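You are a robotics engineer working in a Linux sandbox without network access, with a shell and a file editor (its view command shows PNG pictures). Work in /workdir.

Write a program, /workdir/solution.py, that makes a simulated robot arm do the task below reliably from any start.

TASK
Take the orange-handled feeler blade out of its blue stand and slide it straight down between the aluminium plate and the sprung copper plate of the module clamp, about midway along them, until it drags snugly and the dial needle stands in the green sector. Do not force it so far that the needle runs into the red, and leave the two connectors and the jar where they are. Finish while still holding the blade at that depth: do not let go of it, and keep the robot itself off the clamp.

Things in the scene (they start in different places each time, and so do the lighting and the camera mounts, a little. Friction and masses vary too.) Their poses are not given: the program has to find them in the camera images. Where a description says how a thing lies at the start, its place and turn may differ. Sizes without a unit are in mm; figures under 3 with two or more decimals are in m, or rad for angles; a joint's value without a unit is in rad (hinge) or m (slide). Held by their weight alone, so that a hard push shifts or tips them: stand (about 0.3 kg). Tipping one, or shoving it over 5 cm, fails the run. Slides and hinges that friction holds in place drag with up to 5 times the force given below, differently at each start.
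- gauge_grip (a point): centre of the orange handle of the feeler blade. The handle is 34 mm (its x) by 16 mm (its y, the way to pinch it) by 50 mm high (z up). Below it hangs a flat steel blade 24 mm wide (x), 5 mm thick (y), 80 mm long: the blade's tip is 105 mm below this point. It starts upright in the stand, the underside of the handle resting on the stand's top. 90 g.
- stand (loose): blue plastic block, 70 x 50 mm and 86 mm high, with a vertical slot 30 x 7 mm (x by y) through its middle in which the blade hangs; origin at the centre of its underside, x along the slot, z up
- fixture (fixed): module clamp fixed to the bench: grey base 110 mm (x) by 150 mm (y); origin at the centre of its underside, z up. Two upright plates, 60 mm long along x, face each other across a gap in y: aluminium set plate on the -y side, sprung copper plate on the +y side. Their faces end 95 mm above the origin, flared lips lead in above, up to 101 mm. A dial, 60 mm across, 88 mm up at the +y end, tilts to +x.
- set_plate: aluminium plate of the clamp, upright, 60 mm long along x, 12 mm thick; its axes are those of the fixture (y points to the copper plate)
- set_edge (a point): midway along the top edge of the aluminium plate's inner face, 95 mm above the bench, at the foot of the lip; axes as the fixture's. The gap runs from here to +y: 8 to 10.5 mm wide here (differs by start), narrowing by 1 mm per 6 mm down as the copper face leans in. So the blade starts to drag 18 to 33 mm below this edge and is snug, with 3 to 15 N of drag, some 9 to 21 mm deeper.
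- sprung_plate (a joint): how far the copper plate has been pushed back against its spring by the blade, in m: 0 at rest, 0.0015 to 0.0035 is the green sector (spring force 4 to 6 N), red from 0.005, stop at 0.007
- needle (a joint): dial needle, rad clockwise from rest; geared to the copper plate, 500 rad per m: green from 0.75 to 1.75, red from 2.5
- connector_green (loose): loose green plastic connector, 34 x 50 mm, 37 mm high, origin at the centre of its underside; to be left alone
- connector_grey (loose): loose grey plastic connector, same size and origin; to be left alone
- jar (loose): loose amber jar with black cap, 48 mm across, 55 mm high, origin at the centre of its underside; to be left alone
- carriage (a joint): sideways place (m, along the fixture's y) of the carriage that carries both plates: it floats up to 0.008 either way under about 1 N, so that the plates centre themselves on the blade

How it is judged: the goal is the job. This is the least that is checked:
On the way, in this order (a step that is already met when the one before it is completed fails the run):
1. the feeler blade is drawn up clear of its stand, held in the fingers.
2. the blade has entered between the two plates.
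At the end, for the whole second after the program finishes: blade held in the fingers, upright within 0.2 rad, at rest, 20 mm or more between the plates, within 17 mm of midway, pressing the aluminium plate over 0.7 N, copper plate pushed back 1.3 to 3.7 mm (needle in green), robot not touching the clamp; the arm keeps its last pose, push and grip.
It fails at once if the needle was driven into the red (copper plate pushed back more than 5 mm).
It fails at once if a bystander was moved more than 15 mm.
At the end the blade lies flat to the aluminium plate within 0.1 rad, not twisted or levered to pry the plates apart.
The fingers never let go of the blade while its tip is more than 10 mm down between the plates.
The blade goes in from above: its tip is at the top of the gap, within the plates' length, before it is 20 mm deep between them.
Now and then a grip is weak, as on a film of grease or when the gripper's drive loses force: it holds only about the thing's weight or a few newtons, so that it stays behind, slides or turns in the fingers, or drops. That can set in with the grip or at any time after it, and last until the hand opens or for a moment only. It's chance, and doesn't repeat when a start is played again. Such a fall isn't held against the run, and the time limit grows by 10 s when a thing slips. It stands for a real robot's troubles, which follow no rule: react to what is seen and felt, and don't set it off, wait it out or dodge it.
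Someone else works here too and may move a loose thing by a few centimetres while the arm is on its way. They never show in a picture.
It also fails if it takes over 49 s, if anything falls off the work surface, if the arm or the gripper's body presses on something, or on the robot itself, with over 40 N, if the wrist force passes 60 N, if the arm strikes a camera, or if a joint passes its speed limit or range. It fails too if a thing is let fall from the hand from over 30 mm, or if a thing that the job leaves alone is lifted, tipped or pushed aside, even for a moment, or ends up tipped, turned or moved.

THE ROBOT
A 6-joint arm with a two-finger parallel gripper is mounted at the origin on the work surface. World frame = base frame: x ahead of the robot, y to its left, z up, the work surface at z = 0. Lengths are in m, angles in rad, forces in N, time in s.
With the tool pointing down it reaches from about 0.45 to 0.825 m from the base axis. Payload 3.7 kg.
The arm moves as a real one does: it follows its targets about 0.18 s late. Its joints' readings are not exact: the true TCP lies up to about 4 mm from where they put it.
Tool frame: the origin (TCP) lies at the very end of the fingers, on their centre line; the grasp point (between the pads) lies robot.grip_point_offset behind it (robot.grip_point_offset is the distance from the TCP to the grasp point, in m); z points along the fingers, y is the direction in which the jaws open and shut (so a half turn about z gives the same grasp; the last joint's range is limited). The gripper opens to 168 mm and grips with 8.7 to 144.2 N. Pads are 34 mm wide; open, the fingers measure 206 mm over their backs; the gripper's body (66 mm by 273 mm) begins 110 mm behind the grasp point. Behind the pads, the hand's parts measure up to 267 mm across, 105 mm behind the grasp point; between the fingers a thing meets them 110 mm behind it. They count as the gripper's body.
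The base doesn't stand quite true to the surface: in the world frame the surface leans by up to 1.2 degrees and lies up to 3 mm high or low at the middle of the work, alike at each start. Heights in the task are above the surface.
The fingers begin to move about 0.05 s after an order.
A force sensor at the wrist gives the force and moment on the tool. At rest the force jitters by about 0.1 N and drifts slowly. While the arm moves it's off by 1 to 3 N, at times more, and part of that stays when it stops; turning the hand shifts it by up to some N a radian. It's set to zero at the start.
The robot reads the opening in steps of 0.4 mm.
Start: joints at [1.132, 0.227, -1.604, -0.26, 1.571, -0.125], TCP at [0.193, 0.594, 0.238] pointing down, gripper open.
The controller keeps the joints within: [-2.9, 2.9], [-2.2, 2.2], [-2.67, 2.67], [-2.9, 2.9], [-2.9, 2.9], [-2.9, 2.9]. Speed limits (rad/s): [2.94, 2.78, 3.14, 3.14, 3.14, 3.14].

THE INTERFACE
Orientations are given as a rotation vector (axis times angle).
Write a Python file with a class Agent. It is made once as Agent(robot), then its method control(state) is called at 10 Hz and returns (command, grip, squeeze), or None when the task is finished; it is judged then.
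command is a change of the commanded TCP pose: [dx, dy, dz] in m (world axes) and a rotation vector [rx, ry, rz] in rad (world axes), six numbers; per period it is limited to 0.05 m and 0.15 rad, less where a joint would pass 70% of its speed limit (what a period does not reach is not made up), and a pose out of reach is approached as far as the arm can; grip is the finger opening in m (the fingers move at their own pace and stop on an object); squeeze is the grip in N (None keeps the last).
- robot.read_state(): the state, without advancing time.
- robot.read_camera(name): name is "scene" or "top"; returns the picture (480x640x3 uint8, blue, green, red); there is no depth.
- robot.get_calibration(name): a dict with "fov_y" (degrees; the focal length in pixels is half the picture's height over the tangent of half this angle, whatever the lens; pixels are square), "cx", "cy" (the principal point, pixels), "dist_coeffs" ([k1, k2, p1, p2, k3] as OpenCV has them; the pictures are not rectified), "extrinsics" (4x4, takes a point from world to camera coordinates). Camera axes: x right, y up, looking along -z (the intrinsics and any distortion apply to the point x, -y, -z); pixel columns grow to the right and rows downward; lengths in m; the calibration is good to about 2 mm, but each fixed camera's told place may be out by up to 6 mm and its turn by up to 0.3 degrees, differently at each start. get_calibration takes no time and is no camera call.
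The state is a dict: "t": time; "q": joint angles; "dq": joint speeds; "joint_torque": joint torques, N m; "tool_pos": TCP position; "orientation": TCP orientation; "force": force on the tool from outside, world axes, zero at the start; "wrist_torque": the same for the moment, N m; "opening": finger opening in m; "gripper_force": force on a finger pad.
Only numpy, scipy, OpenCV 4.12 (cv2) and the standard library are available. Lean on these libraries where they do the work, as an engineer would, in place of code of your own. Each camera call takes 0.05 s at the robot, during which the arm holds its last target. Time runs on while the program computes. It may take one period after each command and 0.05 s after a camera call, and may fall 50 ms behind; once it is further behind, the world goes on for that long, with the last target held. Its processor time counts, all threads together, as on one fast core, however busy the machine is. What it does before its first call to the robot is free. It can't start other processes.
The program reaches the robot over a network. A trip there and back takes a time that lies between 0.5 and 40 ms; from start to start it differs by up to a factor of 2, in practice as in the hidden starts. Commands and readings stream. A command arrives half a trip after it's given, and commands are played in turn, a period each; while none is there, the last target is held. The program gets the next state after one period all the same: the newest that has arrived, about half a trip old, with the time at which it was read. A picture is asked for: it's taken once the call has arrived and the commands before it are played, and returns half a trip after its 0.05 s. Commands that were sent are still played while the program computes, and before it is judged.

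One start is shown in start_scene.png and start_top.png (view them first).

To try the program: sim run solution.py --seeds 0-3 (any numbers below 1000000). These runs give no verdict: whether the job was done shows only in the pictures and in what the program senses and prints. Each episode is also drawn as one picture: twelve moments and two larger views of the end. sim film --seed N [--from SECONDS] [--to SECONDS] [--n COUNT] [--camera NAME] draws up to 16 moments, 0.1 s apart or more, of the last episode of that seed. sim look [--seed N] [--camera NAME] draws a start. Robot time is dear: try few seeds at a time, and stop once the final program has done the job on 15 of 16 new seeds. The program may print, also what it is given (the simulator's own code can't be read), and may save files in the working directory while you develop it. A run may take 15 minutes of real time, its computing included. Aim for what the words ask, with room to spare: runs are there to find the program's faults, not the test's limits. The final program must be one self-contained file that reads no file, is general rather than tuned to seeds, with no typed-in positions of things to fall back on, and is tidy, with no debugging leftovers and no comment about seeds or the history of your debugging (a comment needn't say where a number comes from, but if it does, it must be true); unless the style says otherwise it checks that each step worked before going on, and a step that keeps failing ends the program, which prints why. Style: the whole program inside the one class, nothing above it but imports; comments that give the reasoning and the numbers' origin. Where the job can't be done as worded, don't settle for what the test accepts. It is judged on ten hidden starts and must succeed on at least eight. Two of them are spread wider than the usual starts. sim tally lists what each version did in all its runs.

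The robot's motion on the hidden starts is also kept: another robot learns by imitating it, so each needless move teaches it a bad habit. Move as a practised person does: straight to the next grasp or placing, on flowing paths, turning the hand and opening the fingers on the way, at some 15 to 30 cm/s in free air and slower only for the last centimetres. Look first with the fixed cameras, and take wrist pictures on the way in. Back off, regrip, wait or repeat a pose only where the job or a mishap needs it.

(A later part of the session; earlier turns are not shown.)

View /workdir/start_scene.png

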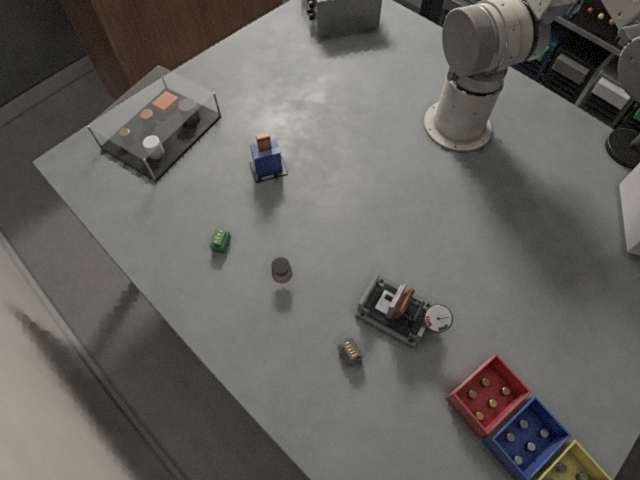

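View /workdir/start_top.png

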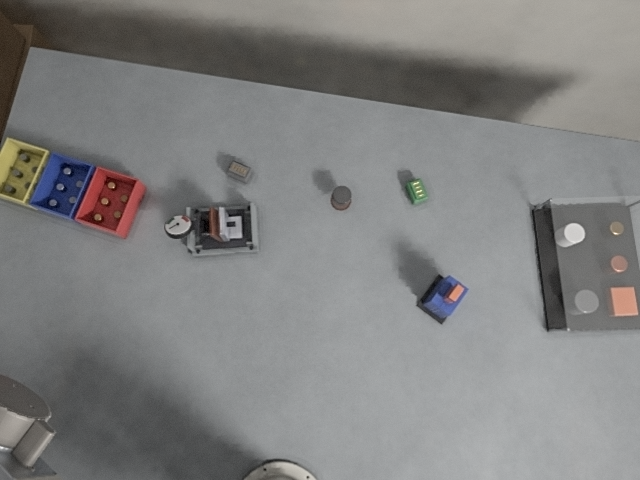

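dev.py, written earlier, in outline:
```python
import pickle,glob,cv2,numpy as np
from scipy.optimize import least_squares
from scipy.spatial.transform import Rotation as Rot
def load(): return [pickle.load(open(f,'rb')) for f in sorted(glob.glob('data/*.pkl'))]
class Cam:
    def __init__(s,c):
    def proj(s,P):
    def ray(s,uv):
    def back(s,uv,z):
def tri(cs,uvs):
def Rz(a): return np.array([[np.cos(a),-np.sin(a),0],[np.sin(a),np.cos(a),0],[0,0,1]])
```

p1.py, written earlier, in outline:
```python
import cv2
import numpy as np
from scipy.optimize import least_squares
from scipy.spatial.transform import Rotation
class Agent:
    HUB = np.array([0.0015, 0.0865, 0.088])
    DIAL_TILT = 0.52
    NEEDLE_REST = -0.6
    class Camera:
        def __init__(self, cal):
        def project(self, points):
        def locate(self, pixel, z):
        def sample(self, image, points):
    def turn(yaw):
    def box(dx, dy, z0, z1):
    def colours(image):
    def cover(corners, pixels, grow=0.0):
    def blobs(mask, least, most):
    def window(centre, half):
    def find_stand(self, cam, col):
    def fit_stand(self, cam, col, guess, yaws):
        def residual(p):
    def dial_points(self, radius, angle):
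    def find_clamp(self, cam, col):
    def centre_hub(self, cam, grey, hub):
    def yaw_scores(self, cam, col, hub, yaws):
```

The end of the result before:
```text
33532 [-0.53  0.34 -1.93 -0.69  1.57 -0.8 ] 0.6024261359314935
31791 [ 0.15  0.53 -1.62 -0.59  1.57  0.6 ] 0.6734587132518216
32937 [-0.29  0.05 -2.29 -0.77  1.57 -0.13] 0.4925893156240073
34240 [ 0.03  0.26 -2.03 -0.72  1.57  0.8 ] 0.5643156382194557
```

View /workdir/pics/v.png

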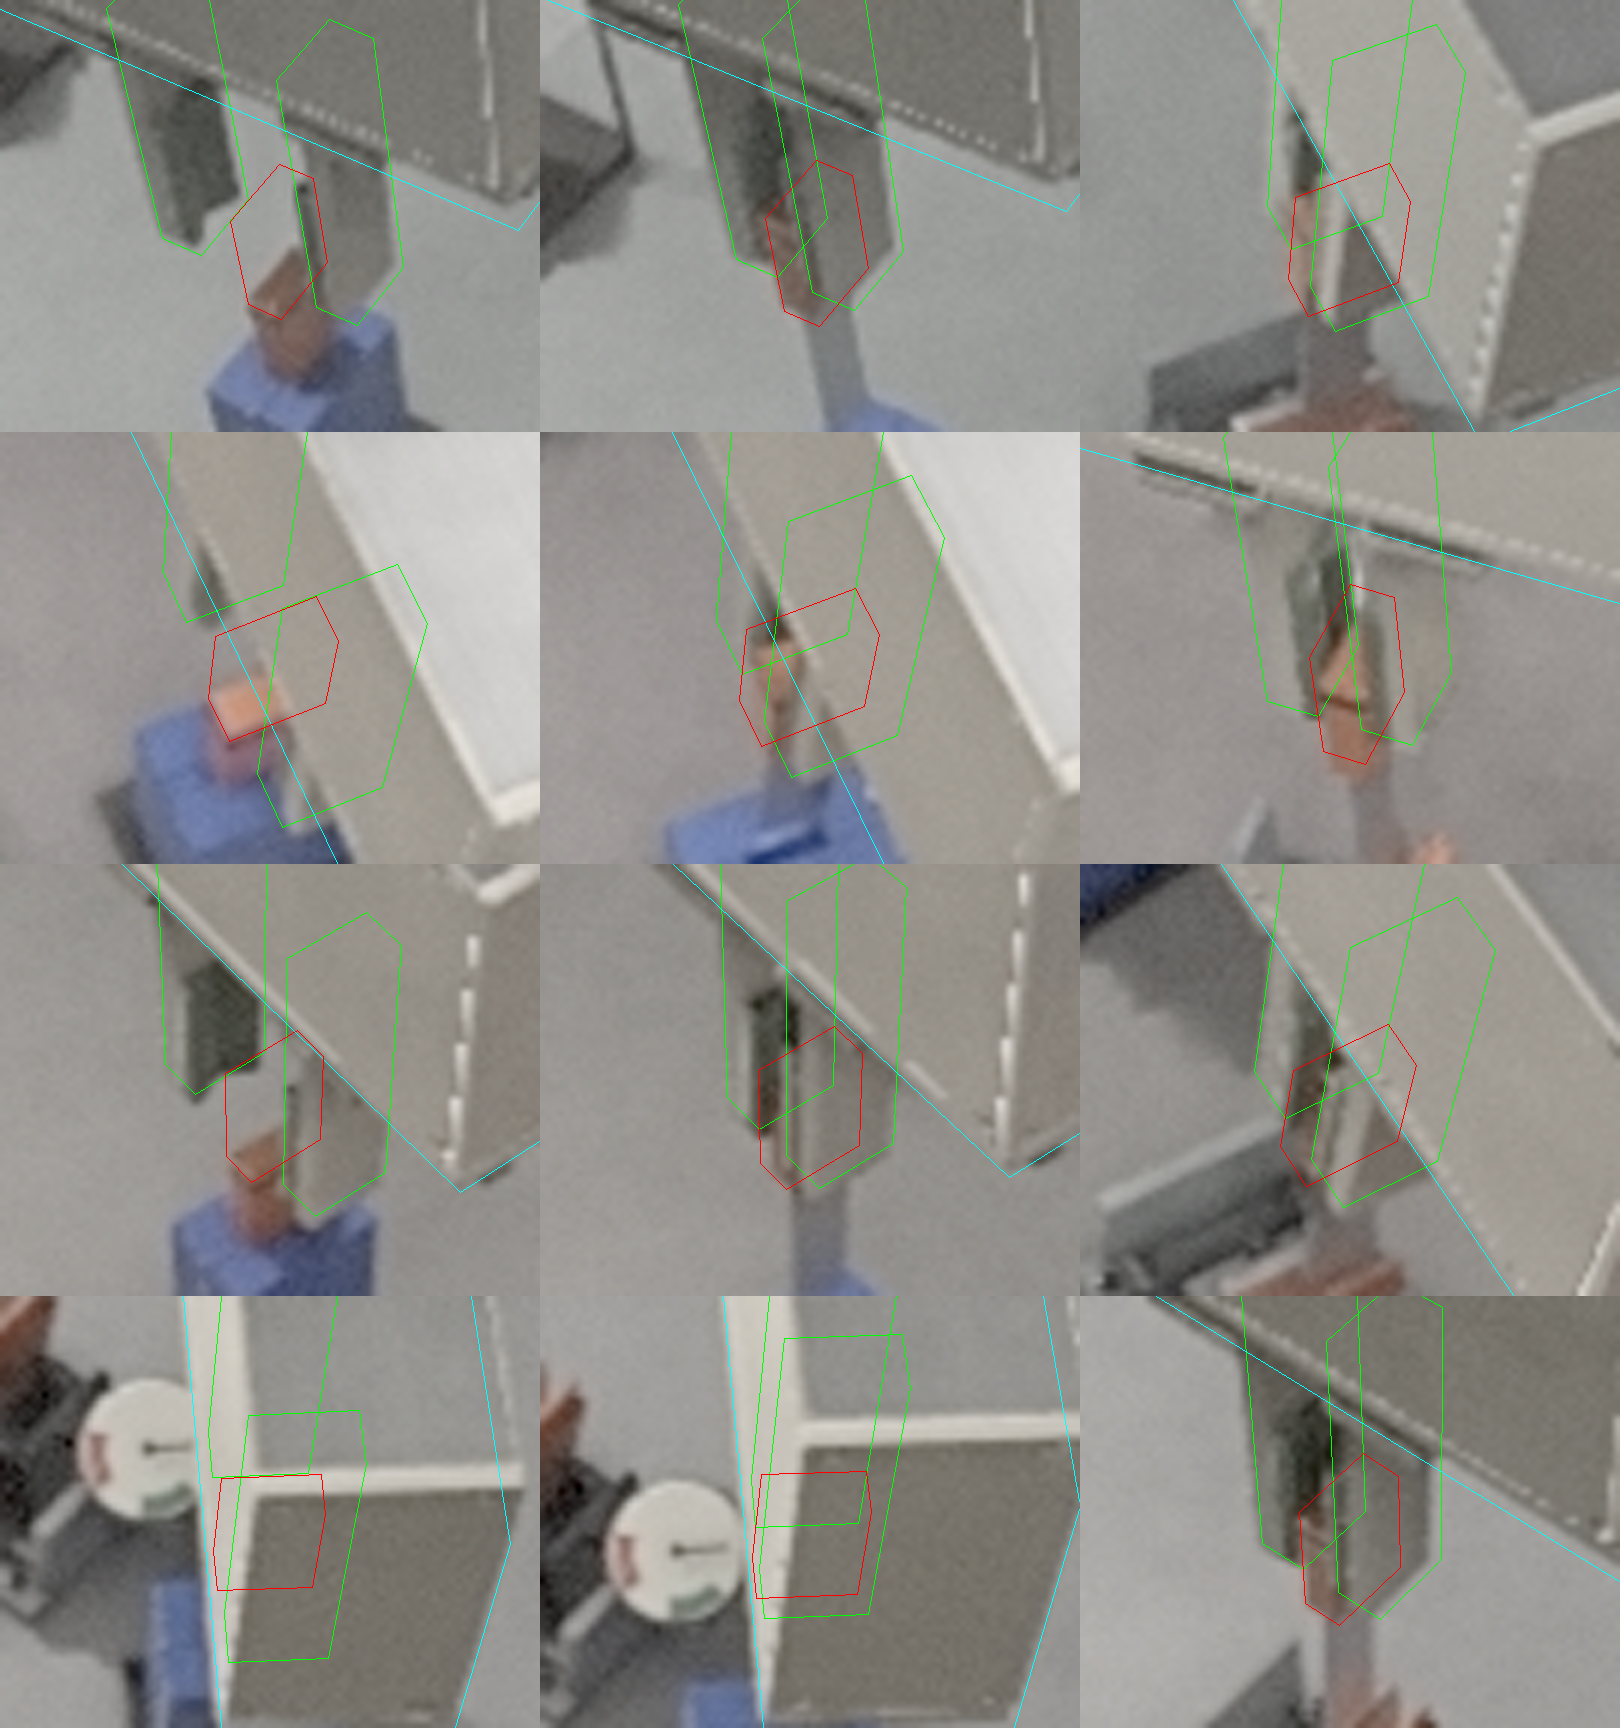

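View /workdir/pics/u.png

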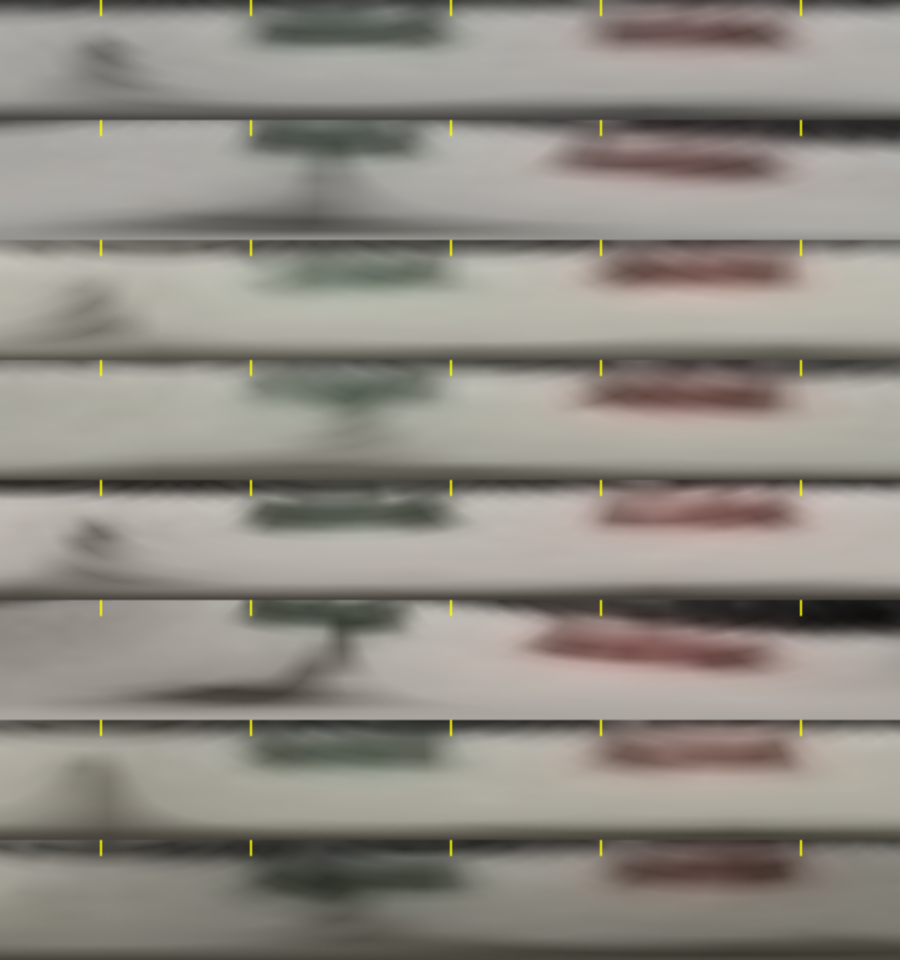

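```bash
cd /workdir; cat > v3.py <<'E'
from dev import *
from p1 import Agent
A=Agent();R=[]
for id in (33532,31791,32937,34240):
  L=pickle.load(open(f'log/p_{id}.pkl','rb'));o=[]
  for m,tag,st,im in L['im']:
    if tag in('over',):
        c=A.Camera(L['cal'][m])
        M=Rot.from_rotvec(st['orientation']).as_matrix()@np.diag([1,-1,-1]);p=st['tool_pos'];w=st['opening']
        u=np.round(c.project(p+[0,0,.16])).astype(int);k=3.2
        crop=cv2.resize((255*(cv2.getRectSubPix(im,(281,161),tuple(u*1.))/255)**.7).astype(np.uint8),None,fx=k,fy=k,interpolation=cv2.INTER_CUBIC)
        q=(c.project(A.box(.066,.273,.1215,.22)@M.T+p)-(u-[140,80])+.5)*k
        for a in q: cv2.circle(crop,tuple(a.astype(int)),2,(0,0,255),-1)
        o.append(crop)
  R.append(np.hstack(o))
cv2.imwrite('pics/v.png',np.vstack(R))
E
python3 v3.py
```

View /workdir/pics/v.png

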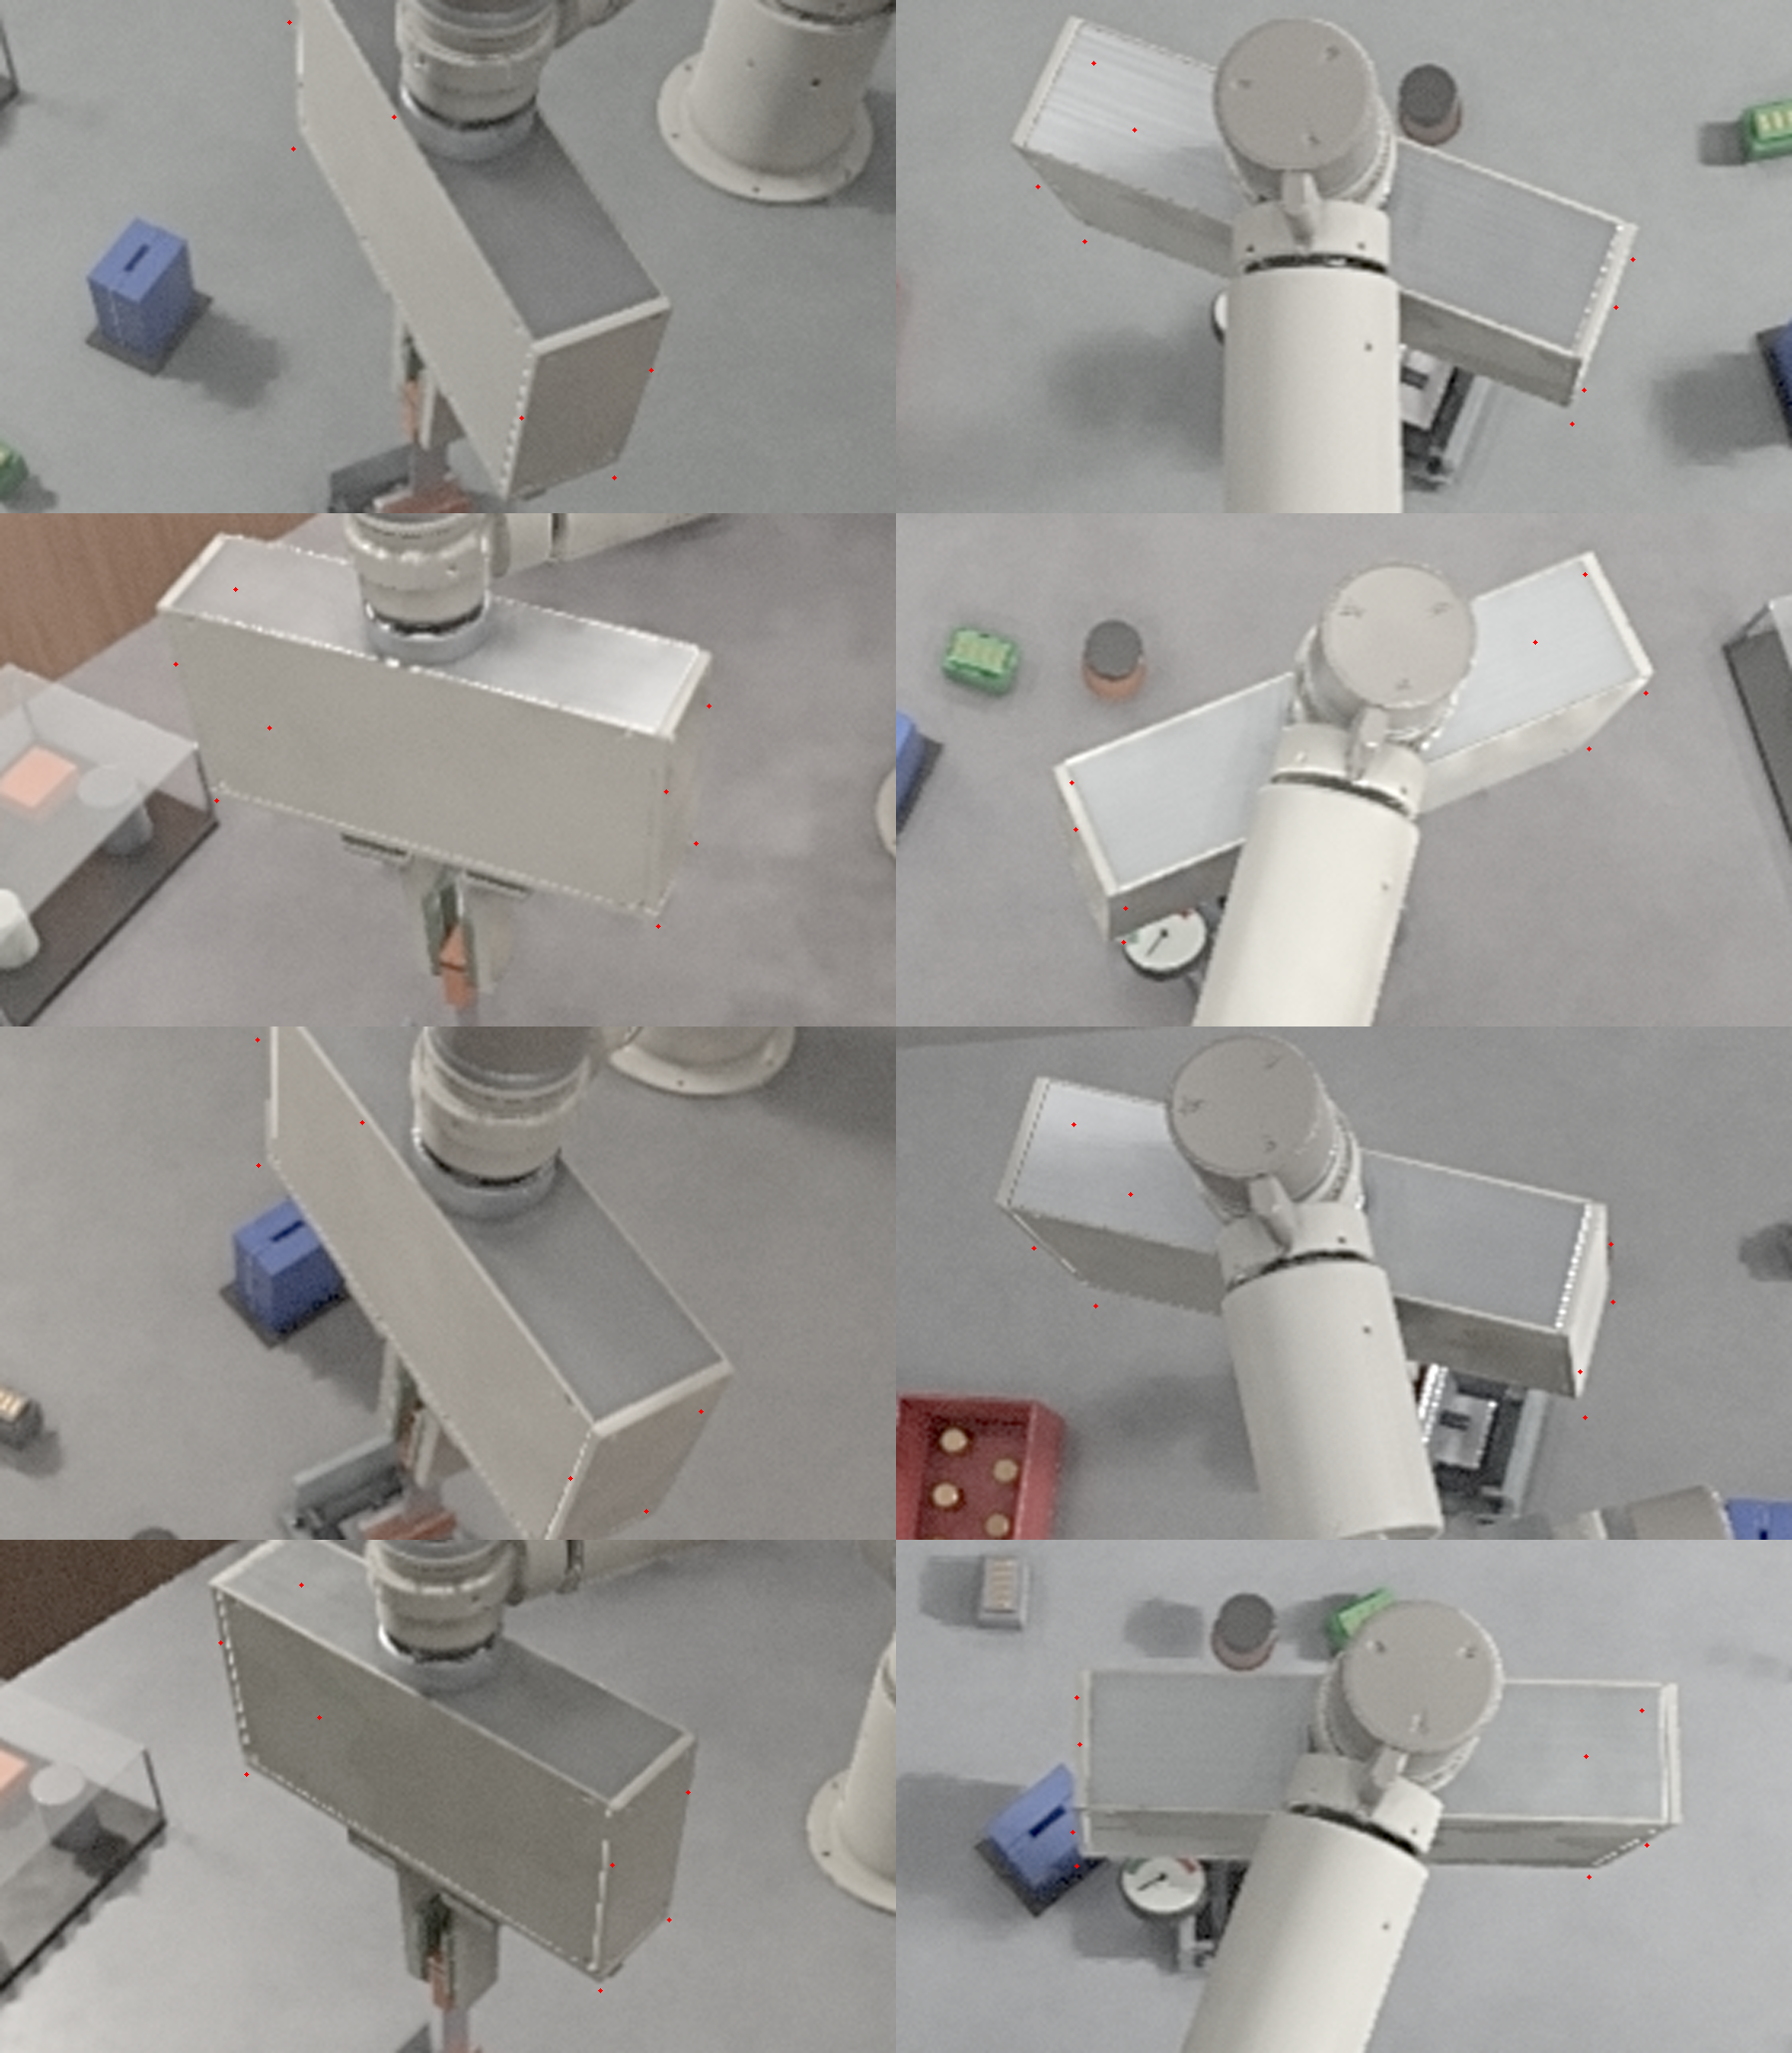

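```bash
cd /workdir; cat > v4.py <<'E'
from dev import *
from p1 import Agent
A=Agent()
def fit(c,col,st,H=.265,X=.0322,Y=.1335,kw=3):
    M=Rot.from_rotvec(st['orientation']).as_matrix()@np.diag([1,-1,-1]);p=st['tool_pos']
    f=np.log(col['grey']+.1)+kw*col['warm']
    s=np.arange(-.02,.0201,.0005); out=[]
    along=np.r_[np.linspace(-.125,-.06,20),np.linspace(.06,.125,20)]
    for ax,half,al,w in ((0,X,along,7),(1,Y,np.linspace(-.026,.026,24),10)):
        sc=0
        for side in (-1,1):
            P=np.zeros((len(s),len(al),3));P[...,2]=H;P[...,ax]=side*half+s[:,None];P[...,1-ax]=al
            pr=c.sample(f,P@M.T+p).mean(1)
            a,b=pr-np.roll(pr,w),pr-np.roll(pr,-w)
            r=np.tanh(5*a)+np.tanh(5*b)+2*np.minimum(a,b)
            sc=sc+r
        sc=sc[10:-10];out+=[s[10:-10][sc.argmax()],sc.max()]
    return M@[out[0],out[2],0],out[1],out[3]
if __name__=='__main__':
  Ls=[pickle.load(open(f'log/p_{id}.pkl','rb')) for id in (33532,31791,32937,34240)]
  I=[(k,m,tag,st,A.Camera(L['cal'][m]),A.colours(im)) for k,L in enumerate(Ls) for m,tag,st,im in L['im'] if tag in('above','closed','lifted','over','end')]
  for H in (.25,.255,.26,.265,.27,.275):
    print(H,[np.mean([fit(c,col,st,H,X,Y)[1:] for k,m,tag,st,c,col in I],0).round(2) for X,Y in((.031,.132),(.032,.133),(.033,.134),(.034,.135))])
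  for k,m,tag,st,c,col in sorted(I,key=lambda a:a[:2]):
    r=fit(c,col,st);print(k,m,tag,(r[0][:2]*1e3).round(1),np.round(r[1:],1))
  for L in Ls: print((L['hubs'][0]-L['hubs'][1])*1e3,(L['st0'][0]-L['st0'][1])[:2]*1e3)
E
python3 v4.py
```

```text
0.25 [array([1.66, 1.96], dtype=float32), array([2.34, 2.19], dtype=float32), array([2.01, 2.82], dtype=float32), array([1.  , 3.43], dtype=float32)]
0.255 [array([1.96, 2.24], dtype=float32), array([2.56, 2.9 ], dtype=float32), array([2.  , 3.54], dtype=float32), array([1.09, 3.81], dtype=float32)]
0.26 [array([2.2 , 2.97], dtype=float32), array([2.57, 3.59], dtype=float32), array([1.74, 3.78], dtype=float32), array([1.08, 3.21], dtype=float32)]
0.265 [array([2.42, 3.58], dtype=float32), array([2.46, 3.68], dtype=float32), array([1.43, 3.08], dtype=float32), array([1.14, 2.66], dtype=float32)]
0.27 [array([2.49, 3.47], dtype=float32), array([2.26, 2.95], dtype=float32), array([1.2 , 2.64], dtype=float32), array([1.23, 2.1 ], dtype=float32)]
0.275 [array([2.51, 2.87], dtype=float32), array([2.04, 2.57], dtype=float32), array([1.02, 2.11], dtype=float32), array([1.23, 2.  ], dtype=float32)]
0 scene above [-4.1 -0.1] [3.6 4.9]
0 scene closed [-4.7  0.2] [3.  4.7]
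0 scene lifted [-4.1 -0.1] [3.5 5. ]
0 scene over [-3.3 -1.4] [1.6 5.3]
0 scene end [-3.1 -0.9] [1.4 5.3]
0 top above [6.4 1.3] [2.  3.3]
0 top closed [5.4 1. ] [2.  3.1]
0 top lifted [5.9 1.1] [2.2 3.4]
0 top over [4.6 1.9] [2.5 3.6]
0 top end [5.  1.7] [2.3 3.7]
1 scene above [-1.4  7.4] [0.1 2.1]
1 scene closed [4.9 4.3] [0.3 2.9]
1 scene lifted [5.5 4.5] [0.3 1.7]
1 scene over [8.7 9.7] [1.2 2.4]
1 scene end [7.9 8.8] [1.1 2.5]
1 top above [-5.7  7.8] [2.  4.5]
1 top closed [-5.4  8.2] [1.8 4.4]
1 top lifted [-5.7  7.8] [2.1 4.5]
1 top over [-4.6  9.5] [2.1 4.6]
1 top end [-4.2  9.7] [2.  4.5]
2 scene above [ 6.1 10.2] [3.  1.4]
2 scene closed [ 5.7 10.8] [2.8 2.1]
2 scene lifted [ 7.7 14. ] [2.9 1.2]
2 scene over [3.5 7.3] [3.1 2.4]
2 scene end [3.  7.4] [2.7 3.4]
2 top above [6.5 2.6] [4.4 4.1]
2 top closed [7.  2.5] [4.3 4. ]
2 top lifted [6.5 2.6] [4.6 4.7]
2 top over [6.3 4.7] [2.5 2.3]
2 top end [6.5 5.2] [2.5 2. ]
3 scene above [4.9 3.6] [2.2 3.5]
3 scene closed [5.3 3.2] [2.  3.3]
3 scene lifted [4.9 3.6] [2.5 3.4]
3 scene over [5.1 5.9] [3.1 4.5]
3 scene end [4.6 5.3] [2.6 4.3]
3 top above [ 0.4 -1.8] [1.6 2.3]
3 top closed [ 1.4 -1.4] [1.7 2.3]
3 top lifted [ 0.4 -1.8] [1.7 2.3]
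3 top over [ 2.1 -0.9] [2.9 3.7]
3 top end [ 2.6 -1.3] [2.6 3.9]
[12.8706  2.4323  0.    ] [13.77    4.9332]
[-6.9785  6.0824  0.    ] [-8.4918  6.3231]
[ 7.8252 -4.3488  0.    ] [ 6.2789 -8.0237]
[ 0.1404 -3.8935  0.    ] [-2.0504 -4.2101]
```

```bash
cd /workdir; cat > solution.py <<'E'
import cv2
import numpy as np
from scipy.optimize import least_squares
from scipy.spatial.transform import Rotation


class Agent:
    PERIOD = 0.1
    HUB = np.array([0.0015, 0.0865, 0.088])
    DIAL_TILT = 0.52
    NEEDLE_REST = -0.6
    NEEDLE_PER_DEPTH = 500 / 6
    NEEDLE_GOAL = 1.25
    EDGE = 0.095
    GRASP_Z = 0.103
    REACH = GRASP_Z - 0.006
    HOVER_Z = 0.18
    CARRY_Z = 0.24
    OPEN = 0.056
    SQUEEZE = 30.0
    LEVER = 0.39
    FAST = 0.28

    class Failure(Exception):
        pass

    class Camera:
        def __init__(self, cal):
            self.f = 240 / np.tan(np.radians(cal["fov_y"]) / 2)
            self.K = np.array([[self.f, 0, cal["cx"]], [0, self.f, cal["cy"]], [0, 0, 1]])
            self.dist = np.asarray(cal["dist_coeffs"], float)
            pose = np.diag([1, -1, -1, 1]) @ np.asarray(cal["extrinsics"])
            self.R = pose[:3, :3]
            self.origin = -self.R.T @ pose[:3, 3]

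        def project(self, points):
            p = (points - self.origin) @ self.R.T
            x, y = p[..., 0] / p[..., 2], p[..., 1] / p[..., 2]
            k1, k2, p1, p2, k3 = self.dist
            r = x * x + y * y
            s = 1 + r * (k1 + r * (k2 + r * k3))
            u = x * s + 2 * p1 * x * y + p2 * (r + 2 * x * x)
            v = y * s + 2 * p2 * x * y + p1 * (r + 2 * y * y)
            return np.stack([u, v], -1) * self.f + self.K[:2, 2]

        def locate(self, pixel, z):
            xy = cv2.undistortPoints(np.reshape(pixel, (1, 1, 2)).astype(float), self.K, self.dist)
            ray = np.append(xy, 1) @ self.R
            return self.origin + ray * (z - self.origin[2]) / ray[2]

        def sample(self, image, points):
            uv = self.project(points).astype(np.float32)
            out = cv2.remap(image, uv.reshape(-1, uv.shape[-2], 2), None, cv2.INTER_LINEAR,
                            borderMode=cv2.BORDER_REPLICATE)
            return out.reshape(uv.shape[:-1] + image.shape[2:])

    def __init__(self, robot):
        cv2.setNumThreads(1)
        self.robot = robot
        self.cams = {name: self.Camera(robot.get_calibration(name)) for name in ("top", "scene")}
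        self.state = robot.read_state()
        self.pos = np.array(self.state["tool_pos"])
        self.rot = Rotation.from_rotvec(self.state["orientation"])
        self.vel, self.spin = np.zeros(3), 0.0
        self.grip, self.squeeze = self.OPEN, self.SQUEEZE
        self.loads = []
        self.steps = self.job()

    def control(self, state):
        self.state = state
        self.loads.append(np.r_[state["force"], state["wrist_torque"]])
        pos, rot = self.pos, self.rot
        try:
            next(self.steps)
        except StopIteration:
            return None
        except self.Failure as why:
            print("Giving up:", why)
            return None
        return np.r_[self.pos - pos, (self.rot * rot.inv()).as_rotvec()], self.grip, self.squeeze

    # ---------------------------------------------------------------- the job

    def job(self):
        self.survey()
        for _ in range(4):
            yield from self.fetch()
            if (yield from self.draw()) and (yield from self.carry()) and (yield from self.insert()):
                return
            yield from self.recover()
        raise self.Failure("the blade keeps slipping in the fingers")

    def fetch(self):
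        for _ in range(4):
            if (yield from self.approach()):
                self.grip, self.squeeze = 0.0, self.SQUEEZE
                yield from self.await_fingers()
                if self.holding():
                    return
                print("The fingers missed the handle.")
                self.grip = self.OPEN
                yield from self.await_fingers()
            yield from self.stand_back()
            self.refind_stand()
        raise self.Failure("could not grip the handle")

    def approach(self):
        self.grip = self.OPEN
        looks = [0.2, 0.07, 0.012]
        while self.tcp()[2] > self.GRASP_Z + 0.004 or self.away(self.stand, self.tcp()) > 0.003:
            rot = self.pointing_down(self.stand[2])
            away = self.away(self.stand, self.pos)
            if looks and away < looks[0]:
                looks = [d for d in looks if d < away]
                if not self.track_stand():
                    return False
                away = self.away(self.stand, self.pos)
            lined_up = away < 0.025 and self.askew(rot) < 0.15
            if self.pos[2] < self.HOVER_Z - 0.02:
                if self.felt(free)[2] > 6:
                    print("The fingers met something on the way down.")
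                    return False
            else:
                free = self.mean_load()
            z = self.GRASP_Z if lined_up else self.HOVER_Z
            yield self.steer([*self.stand[:2], z], rot, 0.13 if lined_up else self.FAST)
        return True

    def draw(self):
        self.slot, self.slot_rot = np.r_[self.pos[:2], self.GRASP_Z], self.rot
        while self.tcp()[2] < self.GRASP_Z + 0.11:
            if not self.firm():
                return False
            yield self.steer([*self.slot[:2], self.CARRY_Z], self.rot, 0.2)
        return True

    def carry(self):
        rot = self.pointing_down(self.clamp_yaw)
        while self.away(self.gap, self.pos) > 0.02 or self.askew(rot) > 0.1:
            if not self.holding():
                return False
            yield self.steer([*self.gap[:2], self.CARRY_Z], rot, self.FAST)
        return True

    def insert(self):
        across = self.turn(self.clamp_yaw)[:, 1]
        for shift in (0.0, 0.008, -0.008):
            outcome = yield from self.slide_in(self.gap + shift * across)
            if outcome == "snug":
                return True
            print("Insertion stopped:", outcome)
            if outcome != "missed":
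                return False
            yield from self.rise(self.EDGE + self.REACH + 0.022)
        raise self.Failure("the blade does not find the gap")

    def slide_in(self, aim):
        rot, across = self.pointing_down(self.clamp_yaw), self.turn(self.clamp_yaw)[:, 1]
        level = self.EDGE + self.REACH
        while self.tcp()[2] > level + 0.022 or self.away(aim, self.tcp()) > 0.003:
            if not self.holding():
                return "dropped"
            yield self.steer([*aim[:2], level + 0.014], rot, 0.15)
        aim, free = aim.copy(), self.mean_load()
        goal, needle, readings, since = 0.05, 0.0, [], 0
        for _ in range(90):
            if not self.holding():
                return "dropped"
            depth, load = level - self.tcp()[2], self.felt(free)
            drag, side = load[2], np.cross(load[3:], [0, 0, -1]) @ across / self.LEVER
            if depth < -0.012 and abs(side) < 0.4 and drag < 2:
                free = self.mean_load()
            since += 1
            if (depth > 0.02 or drag > 5) and since >= 3:
                since, needle = 0, self.read_needle()
                depth = level - self.robot.read_state()["tool_pos"][2]
                self.note('needle', depth=depth, needle=needle)
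                if needle > 0.25:
                    readings.append((depth, needle))
                    goal = depth + (self.NEEDLE_GOAL - needle) / self.NEEDLE_PER_DEPTH
                    if abs(needle - self.NEEDLE_GOAL) < 0.17 and abs(self.pos[2] - self.tcp()[2]) < 0.002 and -1.2 < side < 2:
                        return "snug"
                    if any(depth - d > 0.007 and needle - n < 0.15 for d, n in readings):
                        return "slipped"
                elif depth > 0.047:
                    return "missed"
            if drag > (6 if needle < 0.25 and depth < 0.012 else 25):
                return "missed"
            push = side - np.clip(side, -0.5, 0.8)
            aim += across * np.clip(push * (0.0002 if needle > 0.25 else 0.0005), -0.0015, 0.0015)
            self.note('in', depth=depth, drag=drag, side=side, aim=aim.copy())
            yield self.steer([*aim[:2], level - min(goal, 0.07)], rot, 0.022)
        raise self.Failure("the needle does not settle in the green")

    def recover(self):
        if self.holding():
            print("The grip is weak: putting the blade back to grip it afresh.")
            yield from self.put_back()
            self.grip = self.OPEN
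            yield from self.await_fingers()
        else:
            print("The blade slid out of the fingers.")
            self.grip = self.OPEN
            if self.away(self.slot, self.pos) > 0.01:
                yield from self.stand_back()
                self.refind_stand()

    def put_back(self):
        if self.away(self.slot, self.pos) > 0.005:
            yield from self.rise(self.CARRY_Z - 0.015)
            while self.away(self.slot, self.tcp()) > 0.002 or self.askew(self.slot_rot) > 0.01:
                yield self.steer([*self.slot[:2], self.CARRY_Z - 0.015], self.slot_rot, 0.2)
        free = self.mean_load()
        while self.tcp()[2] > self.GRASP_Z + 0.003 and self.felt(free)[2] < 4:
            yield self.steer(self.slot, self.slot_rot, 0.04)

    def stand_back(self):
        yield from self.rise(self.HOVER_Z)
        spot = self.turn(-0.35) @ [*self.stand[:2], self.CARRY_Z]
        while self.away(spot, self.tcp()) > 0.01:
            yield self.steer(spot, self.rot, self.FAST)

    # ---------------------------------------------------------------- moving and feeling

    def steer(self, goal, rot, speed):
        def pace(distance, limit, brake):
            lost = brake * self.PERIOD / 2
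            return min(limit, np.sqrt(lost ** 2 + 2 * brake * distance) - lost + 0.1 * lost, distance / self.PERIOD)

        bearing = np.arctan2(self.pos[1], self.pos[0])
        r0, r1 = np.hypot(*self.pos[:2]), np.hypot(*goal[:2])
        swing = np.arctan2(goal[1], goal[0]) - bearing
        flat = self.turn(bearing) @ [r1 - r0, swing * (r0 + r1) / 2, 0]
        run, climb = np.linalg.norm(flat) + 1e-9, goal[2] - self.pos[2]
        length = np.hypot(run, climb)
        want = flat / run * pace(run, speed, 0.5)
        want[2] = np.sign(climb) * pace(abs(climb), speed * min(1, 1.5 * abs(climb) / length), 0.5)
        self.vel = self.vel + np.clip(want - self.vel, -0.08, 0.08)
        self.pos = self.pos + self.vel * self.PERIOD

        turn = (rot * self.rot.inv()).as_rotvec()
        angle = np.linalg.norm(turn) + 1e-9
        self.spin = min(self.spin + 0.3, pace(angle, np.clip(1.2 * angle * speed / run, 0.2, 1.1), 2.5))
        self.rot = Rotation.from_rotvec(turn / angle * self.spin * self.PERIOD) * self.rot

    def rise(self, z):
        goal, self.vel = [*self.pos[:2], z + 0.004], np.zeros(3)
        while self.tcp()[2] < z:
            yield self.steer(goal, self.rot, 0.15)

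    def await_fingers(self):
        self.vel = np.zeros(3)
        for tick in range(12):
            before = self.state["opening"]
            yield
            if tick >= 1 and abs(self.state["opening"] - before) < 0.001:
                return

    def pointing_down(self, yaw):
        options = [Rotation.from_euler("xz", [np.pi, yaw + half]) for half in (0, np.pi)]
        return min(options, key=self.askew)

    def askew(self, rot):
        return (rot * self.rot.inv()).magnitude()

    def tcp(self):
        return self.state["tool_pos"]

    def holding(self):
        return 0.012 < self.state["opening"] < 0.021

    def firm(self):
        return self.holding() and self.state["gripper_force"] > 0.7 * self.SQUEEZE

    def mean_load(self):
        return np.mean(self.loads[-3:], axis=0)

    def felt(self, free):
        return self.loads[-1] - free

    def note(self, *a, **k): pass

    # ---------------------------------------------------------------- seeing

    def look(self, name):
        bgr = self.robot.read_camera(name).astype(np.float32)
        bench = np.median(bgr[120:360:8, 160:480:8].reshape(-1, 3), axis=0)
        b, g, r = cv2.split(bgr / bench)
        total = b + r + 0.25
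        return {"grey": (b + g + r) / 3, "warm": (r - b) / total, "green": (g - r) / total,
                "blue": np.clip(((b - np.maximum(r, g)) / total - 0.04) / 0.08, 0, 1),
                "orange": np.clip(((r - np.maximum(b, g)) / total - 0.02) / 0.08, 0, 1)}

    def survey(self):
        views = {name: self.look(name) for name in self.cams}
        top, scene = self.cams["top"], self.cams["scene"]
        hub, yaw = self.find_dial(top, views["top"])
        hubs = {"top": hub, "scene": self.find_dial(scene, views["scene"], hub)[0]}
        self.hub = 0.55 * hubs["top"] + 0.45 * hubs["scene"]
        self.note('hubs', hubs=hubs)
        for name, cam in self.cams.items():
            cam.origin = cam.origin + self.hub - hubs[name]
        yaws = yaw + np.arange(-0.2, 0.2, 0.004)
        self.clamp_yaw = yaws[np.argmax(sum(self.edge_scores(cam, views[name], yaws) for name, cam in self.cams.items()))]
        self.gap = self.hub - self.turn(self.clamp_yaw) @ self.HUB
        self.scale = scene.sample(views["scene"]["grey"], self.scale_points())
        self.find_stand(views)

    def refind_stand(self):
        self.find_stand({name: self.look(name) for name in self.cams})

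    def find_stand(self, views):
        a = np.linspace(0, 2 * np.pi, 24, endpoint=False)
        ring = np.stack([0.023 * np.cos(a), 0.023 * np.sin(a), np.full_like(a, -0.03)], 1)
        poses = []
        for name, cam in self.cams.items():
            view = views[name]
            spots = [cam.locate(c, 0.116) for c in self.blobs(view["orange"] > 0.7, 40, 900)]
            if spots:
                spot = max(spots, key=lambda p: cam.sample(view["blue"], p + ring).mean())
                pose, match, seen = self.fit_stand(cam, view, spot, np.arange(0, np.pi, np.pi / 8))
                self.note('find', name=name, pose=pose, match=match, seen=seen)
                if match > 0.65 and seen > 0.6:
                    poses.append(pose)
        if not poses:
            raise self.Failure("no blade is to be seen in the stand")
        poses = np.array(poses)
        self.stand = np.r_[poses[:, :2].mean(0), np.angle(np.exp(2j * poses[:, 2]).sum()) / 2]

    def track_stand(self):
        cam, view = self.cams["scene"], self.look("scene")
        pose, match, seen = self.fit_stand(cam, view, self.stand, [self.stand[2]], refine=False)
        self.note('track', match=match, seen=seen, away=self.away(self.stand, self.pos))
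        if match > 0.7 or seen < 0.1:
            return True
        px = self.window(cam.project(np.r_[self.stand[:2], 0.05]), 55)
        weight = view["blue"][px[:, 1], px[:, 0]] ** 2 + 1e-6
        spot = cam.locate(weight @ px / weight.sum(), 0.05)
        pose, match, seen = self.fit_stand(cam, view, spot, self.stand[2] + np.linspace(-0.8, 0.8, 5))
        self.note('moved', pose=pose, old=self.stand, match=match, seen=seen)
        if match < 0.65 or seen < 0.35:
            return False
        self.stand = pose
        return True

    def fit_stand(self, cam, view, spot, yaws, refine=True):
        px = self.window(cam.project(np.r_[spot[:2], 0.06]), 38)
        clear = self.unhidden(cam, px)
        blue, orange = (view[key][px[:, 1], px[:, 0]] for key in ("blue", "orange"))
        shapes = self.box(0.07, 0.05, 0.005, 0.086), self.box(0.034, 0.016, 0.086, 0.136)

        def drawn(p):
            block, handle = (self.cover(cam.project(s @ self.turn(p[2]).T + [p[0], p[1], 0]), px) for s in shapes)
            return block * (1 - handle), handle

        def residual(p):
            block, handle = drawn(p)
            return np.r_[(block - blue) * clear, (handle - orange) * clear]

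        pose = min((np.r_[spot[:2], a] for a in yaws), key=lambda p: np.sum(residual(p) ** 2))
        if refine:
            pose = least_squares(residual, pose, x_scale=[0.002, 0.002, 0.1], ftol=1e-3, max_nfev=12).x
        block, handle = drawn(pose)
        shared = (np.minimum(block, blue) + np.minimum(handle, orange)) @ clear
        match = shared / ((np.maximum(block, blue) + handle) @ clear + 1e-6)
        return pose, match, (block + handle) @ clear / ((block + handle).sum() + 1e-6)

    def unhidden(self, cam, px):
        state = self.robot.read_state()
        axes = Rotation.from_rotvec(state["orientation"]).as_matrix() * [1, -1, -1]
        finger = np.array([0, state["opening"] / 2 + 0.0095, 0])
        parts = (self.box(0.034, 0.019, 0, 0.125) + finger, self.box(0.034, 0.019, 0, 0.125) - finger,
                 self.box(0.066, 0.273, 0.12, 0.265), self.box(0.09, 0.09, 0.265, 0.48))
        hidden = 0
        for part in parts:
            corners = part @ axes.T
            swept = np.vstack([corners + state["tool_pos"], corners + (state["tool_pos"] + self.pos) / 2])
            hidden = np.maximum(hidden, self.cover(cam.project(swept), px, grow=4))
        return 1 - hidden

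    def find_dial(self, cam, view, near=None):
        grey = view["grey"]
        spot = (np.minimum(cv2.blur(grey, (15, 15)) / (cv2.blur(grey, (41, 41)) + 0.01) - 1, 0.3)
                + cv2.GaussianBlur(grey, (0, 0), 3) - cv2.GaussianBlur(grey, (0, 0), 1))
        peaks = np.argwhere(spot == cv2.dilate(spot, np.ones((7, 7))))[:, ::-1]
        if near is not None:
            peaks = peaks[np.linalg.norm(peaks - cam.project(near), axis=1) < 16]
        peaks = peaks[np.argsort(-spot[peaks[:, 1], peaks[:, 0]])[:60]]
        yaws = np.arange(-np.pi, np.pi, 0.1)
        turns = np.array([self.turn(a).T for a in yaws])
        face = self.dial_points(0.012, np.linspace(0.8, 5.5, 12)) @ turns
        red = self.dial_points(0.022, np.linspace(2.7, 3.3, 4)) @ turns
        green = self.dial_points(0.022, np.linspace(0.95, 1.55, 4)) @ turns
        copper = (np.linspace((-0.025, 0.008, self.EDGE), (0.025, 0.008, self.EDGE), 6) - self.HUB) @ turns
        best = (0.0, None, None)
        for u, v in peaks:
            hub = cam.locate((u, v), self.HUB[2])
            cues = [cam.sample(grey, face + hub).min(1) / (grey[v, u] + 0.05) - 1,
                    -4 * cam.sample(view["green"], red + hub).mean(1),
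                    8 * cam.sample(view["green"], green + hub).mean(1),
                    4 * cam.sample(view["warm"], copper + hub).mean(1)]
            score = np.clip(cues, 0.02, 1).prod(0) ** 0.25
            if score.max() > best[0]:
                best = (score.max(), np.array([u, v]), yaws[score.argmax()])
        score, pixel, yaw = best
        self.note('dial', score=score)
        if score < (0.3 if near is None else 0.2):
            raise self.Failure("the clamp's dial is not to be seen")
        smooth = cv2.GaussianBlur(grey, (0, 0), 0.6)
        for _ in range(2):
            px = self.window(pixel, 9)
            value, reach = smooth[px[:, 1], px[:, 0]], np.linalg.norm(px - pixel, axis=1)
            weight = np.clip(0.6 - value / np.median(value[reach < 8]), 1e-6, 1) * (reach < 3.5)
            pixel = weight @ px / weight.sum()
        return cam.locate(pixel, self.HUB[2]), yaw

    def edge_scores(self, cam, view, yaws):
        turns = np.array([self.turn(a).T for a in yaws])
        score = 0
        for key, gain, start, end, step in (
                ("grey", 2, (0.046, -0.05, 0.024), (0.046, 0.04, 0.024), (0.002, 0, 0)),
                ("grey", 2, (0.0255, -0.044, 0.024), (0.0255, -0.02, 0.024), (-0.002, 0, 0)),
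                ("grey", 2, (0, -0.046, 0.024), (0.024, -0.046, 0.024), (0, 0.002, 0)),
                ("warm", 4, (0.03, 0.005, 0.095), (0.03, 0.015, 0.095), (-0.003, 0, 0))):
            line = np.linspace(start, end, 12)
            for mirror in ([1, 1, 1], [-1, 1, 1]):
                high, low = (cam.sample(view[key], (side * mirror - self.HUB) @ turns + self.hub).mean(1)
                             for side in (line + step, line - step))
                score = score + np.tanh(gain * (high - low))
        return score

    def read_needle(self):
        cam, grey = self.cams["scene"], self.look("scene")["grey"]
        axes = self.turn(self.clamp_yaw)
        shifts = np.arange(-0.014, 0.014, 0.00025)[:, None] * axes[:, 1]
        rings = cam.sample(grey, self.scale_points() + shifts[:, None, None]).reshape(len(shifts), -1)
        likeness = cv2.matchTemplate(rings, self.scale.reshape(1, -1), cv2.TM_CCOEFF_NORMED).ravel()
        hub = self.hub + shifts[likeness.argmax()]
        angles = np.arange(-0.5, 3.6, 0.025)
        spokes = self.dial_points(np.linspace(0.007, 0.017, 8), angles[:, None]) @ axes.T + hub
        profile = cv2.GaussianBlur(cam.sample(grey, spokes).mean(1), (0, 0), 2).ravel()
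        self.note('read', shift=shifts[likeness.argmax()] @ axes[:, 1], like=likeness.max(), dark=1 - profile.min() / np.median(profile))
        return angles[profile.argmin()]

    def scale_points(self):
        ring = self.dial_points(np.linspace(0.019, 0.028, 7)[:, None], np.linspace(0.3, 3.9, 50))
        return ring @ self.turn(self.clamp_yaw).T + self.hub

    def dial_points(self, radius, reading):
        angle = reading + self.NEEDLE_REST
        down = radius * np.sin(angle)
        return np.stack([down * np.cos(self.DIAL_TILT), radius * np.cos(angle), -down * np.sin(self.DIAL_TILT)], -1)

    # ---------------------------------------------------------------- geometry

    @staticmethod
    def away(a, b):
        return np.hypot(a[0] - b[0], a[1] - b[1])

    @staticmethod
    def turn(yaw):
        return Rotation.from_rotvec([0, 0, yaw]).as_matrix()

    @staticmethod
    def box(dx, dy, z0, z1):
        return np.array([[x * dx / 2, y * dy / 2, z] for x in (-1, 1) for y in (-1, 1) for z in (z0, z1)])

    @staticmethod
    def cover(corners, pixels, grow=0.0):
        hull = corners[cv2.convexHull(corners.astype(np.float32), returnPoints=False)[:, 0]]
        edge = np.roll(hull, -1, 0) - hull
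        normal = edge[:, ::-1] * [1, -1] / np.linalg.norm(edge, axis=1)[:, None]
        outside = (normal @ pixels.T - (normal * hull).sum(1)[:, None]).max(0)
        return 0.5 - 0.5 * np.tanh(outside - grow)

    @staticmethod
    def blobs(mask, least, most):
        _, _, stats, centres = cv2.connectedComponentsWithStats(mask.astype(np.uint8))
        return [c for s, c in zip(stats[1:], centres[1:]) if least <= s[cv2.CC_STAT_AREA] <= most]

    @staticmethod
    def window(centre, half):
        u, v = np.round(centre).astype(int)
        return np.mgrid[max(u - half, 0):min(u + half, 640), max(v - half, 0):min(v + half, 480)].reshape(2, -1).T
E
cat > wrap.txt <<'E'

import pickle, time
Base = Agent
class Spy:
    def __init__(s, r, log): s.r, s.log = r, log
    def __getattr__(s, k): return getattr(s.r, k)
    def read_camera(s, n):
        im = s.r.read_camera(n); s.log['im'].append((n, s.r.read_state(), im)); return im
class Agent(Base):
    def __init__(s, robot):
        s.log = {'cal': {n: robot.get_calibration(n) for n in ('top','scene')}, 'im': [], 'st': [], 'notes': []}
        s.id = '%d_%d' % (time.time() % 1e5, 1e5*abs(s.log['cal']['top']['extrinsics'][0][3]))
        super().__init__(Spy(robot, s.log))
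    def note(s, tag, **k): s.log['notes'].append((s.state['t'], tag, k))
    def save(s):
        s.log['vars'] = {k: v for k, v in s.__dict__.items() if isinstance(v, (np.ndarray, float))}
        pickle.dump(s.log, open('/workdir/log/%s.pkl' % s.id, 'wb'))
    def control(s, st):
        if not s.log['st']: print(s.id)
        g = s.steps; names = []
        while g is not None and hasattr(g, 'gi_code'): names.append(g.gi_code.co_name); g = g.gi_yieldfrom
        s.phase = '/'.join(names[1:])
        s.log['st'].append((s.phase, st, s.pos.copy(), s.grip, s.squeeze))
        st = s.hook(st)
        out = super().control(st)
        if out is None or np.linalg.norm(st['force']) > 25: s.save()
        if out is None:
            n = [k for t, g, k in s.log['notes'] if g == 'needle']; i = [k for t, g, k in s.log['notes'] if g == 'in']
            if n: print('end needle %.2f depth %.1f side %.1f drag %.1f gf %.0f' % (n[-1]['needle'], n[-1]['depth']*1e3, i[-1]['side'], i[-1]['drag'], st['gripper_force']))
            for t, g, k in s.log['notes']:
                if g == 'moved': print('moved t=%.1f' % t, (k['pose']-k['old']).round(3), round(k['match'],2), round(k['seen'],2))
        return out
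    def hook(s, st): return st
E
cat > extra1.txt <<'E'
    def hook(s, st):
        if s.phase.endswith('await_fingers') and not getattr(s,'did',0): s.did=1; s.robot.read_camera('top'); s.robot.read_camera('scene')
        return st
    def insert(s):
        r = yield from super().insert()
        s.robot.read_camera('top'); s.robot.read_camera('scene')
        return r
E
cat solution.py wrap.txt extra1.txt > devrun.py; rm -f log/p_none; sim run devrun.py --seeds 0-3
cat > show.py <<'E'
import sys,glob
from dev import *
L=pickle.load(open(glob.glob('log/*'+sys.argv[1]+'*')[-1],'rb')); t0=float(sys.argv[2]) if len(sys.argv)>2 else 0; t1=float(sys.argv[3]) if len(sys.argv)>3 else 99
R=Rz(L['vars'].get('clamp_yaw',0)); N=L['notes']; prev=None
for ph,s,c,g,sq in L['st']:
    v=0 if prev is None else np.linalg.norm(s['tool_pos']-prev['tool_pos'])/(s['t']-prev['t']+1e-9); prev=s
    if not t0<=s['t']<=t1: continue
    n=' '.join(tag+':'+','.join('%s=%.3g'%(a,b*(1e3 if a in('depth','shift') else 1)) for a,b in k.items() if np.isscalar(b) and not isinstance(b,str)) for t,tag,k in N if t==s['t'])
    f=lambda a,d:' '.join('%.*f'%(d,x) for x in a)
    print('%.2f'%s['t'],ph.split('/')[-1][:8],'|',f(s['tool_pos']*1e3,1),'v%.2f'%v,'|',f(s['force']@R,1),'|',f(s['wrist_torque']@R,2),'| %.1f %.0f'%(s['opening']*1e3,s['gripper_force']),n)
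E
```

```text
seed 0: ran (22.07 s, 0.05 s of it while the program computed)
  peaks (forces smoothed over 0.04 s; joint_speed as a share of its limit): {'wrist_N': 3.71, 'joint_speed': 0.21}
  printed:
    21674_2102
    Giving up: the needle does not settle in the green
    end needle 2.78 depth 22.3 side -0.0 drag -0.3 gf 30
    moved t=3.3 [-0.004 -0.018  1.11 ] 0.69 0.1
seed 1: stopped at 59.00 s: out of time (59.0 s, 0.06 s of it while the program computed)
  peaks (forces smoothed over 0.04 s; joint_speed as a share of its limit): {'wrist_N': 4.21, 'joint_speed': 0.36}
  printed:
    21674_4508
seed 2: ran (11.79 s, 0.06 s of it while the program computed)
  peaks (forces smoothed over 0.04 s; joint_speed as a share of its limit): {'wrist_N': 6.03, 'joint_speed': 0.23}
  printed:
    21674_6540
    end needle 1.28 depth 41.6 side 0.5 drag 2.3 gf 29
seed 3: ran (17.42 s, 0.06 s of it while the program computed)
  peaks (forces smoothed over 0.04 s; joint_speed as a share of its limit): {'wrist_N': 6.34, 'joint_speed': 0.32}
  printed:
    21674_1920
    Giving up: the needle does not settle in the green
    end needle 2.23 depth 22.1 side 0.0 drag -0.1 gf 30
seed 0 drawn, picture: /workdir/pics/film_24_0.png
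seed 1 drawn, picture: /workdir/pics/film_24_1.png
seed 2 drawn, picture: /workdir/pics/film_24_2.png
seed 3 drawn, picture: /workdir/pics/film_24_3.png
4 run
```

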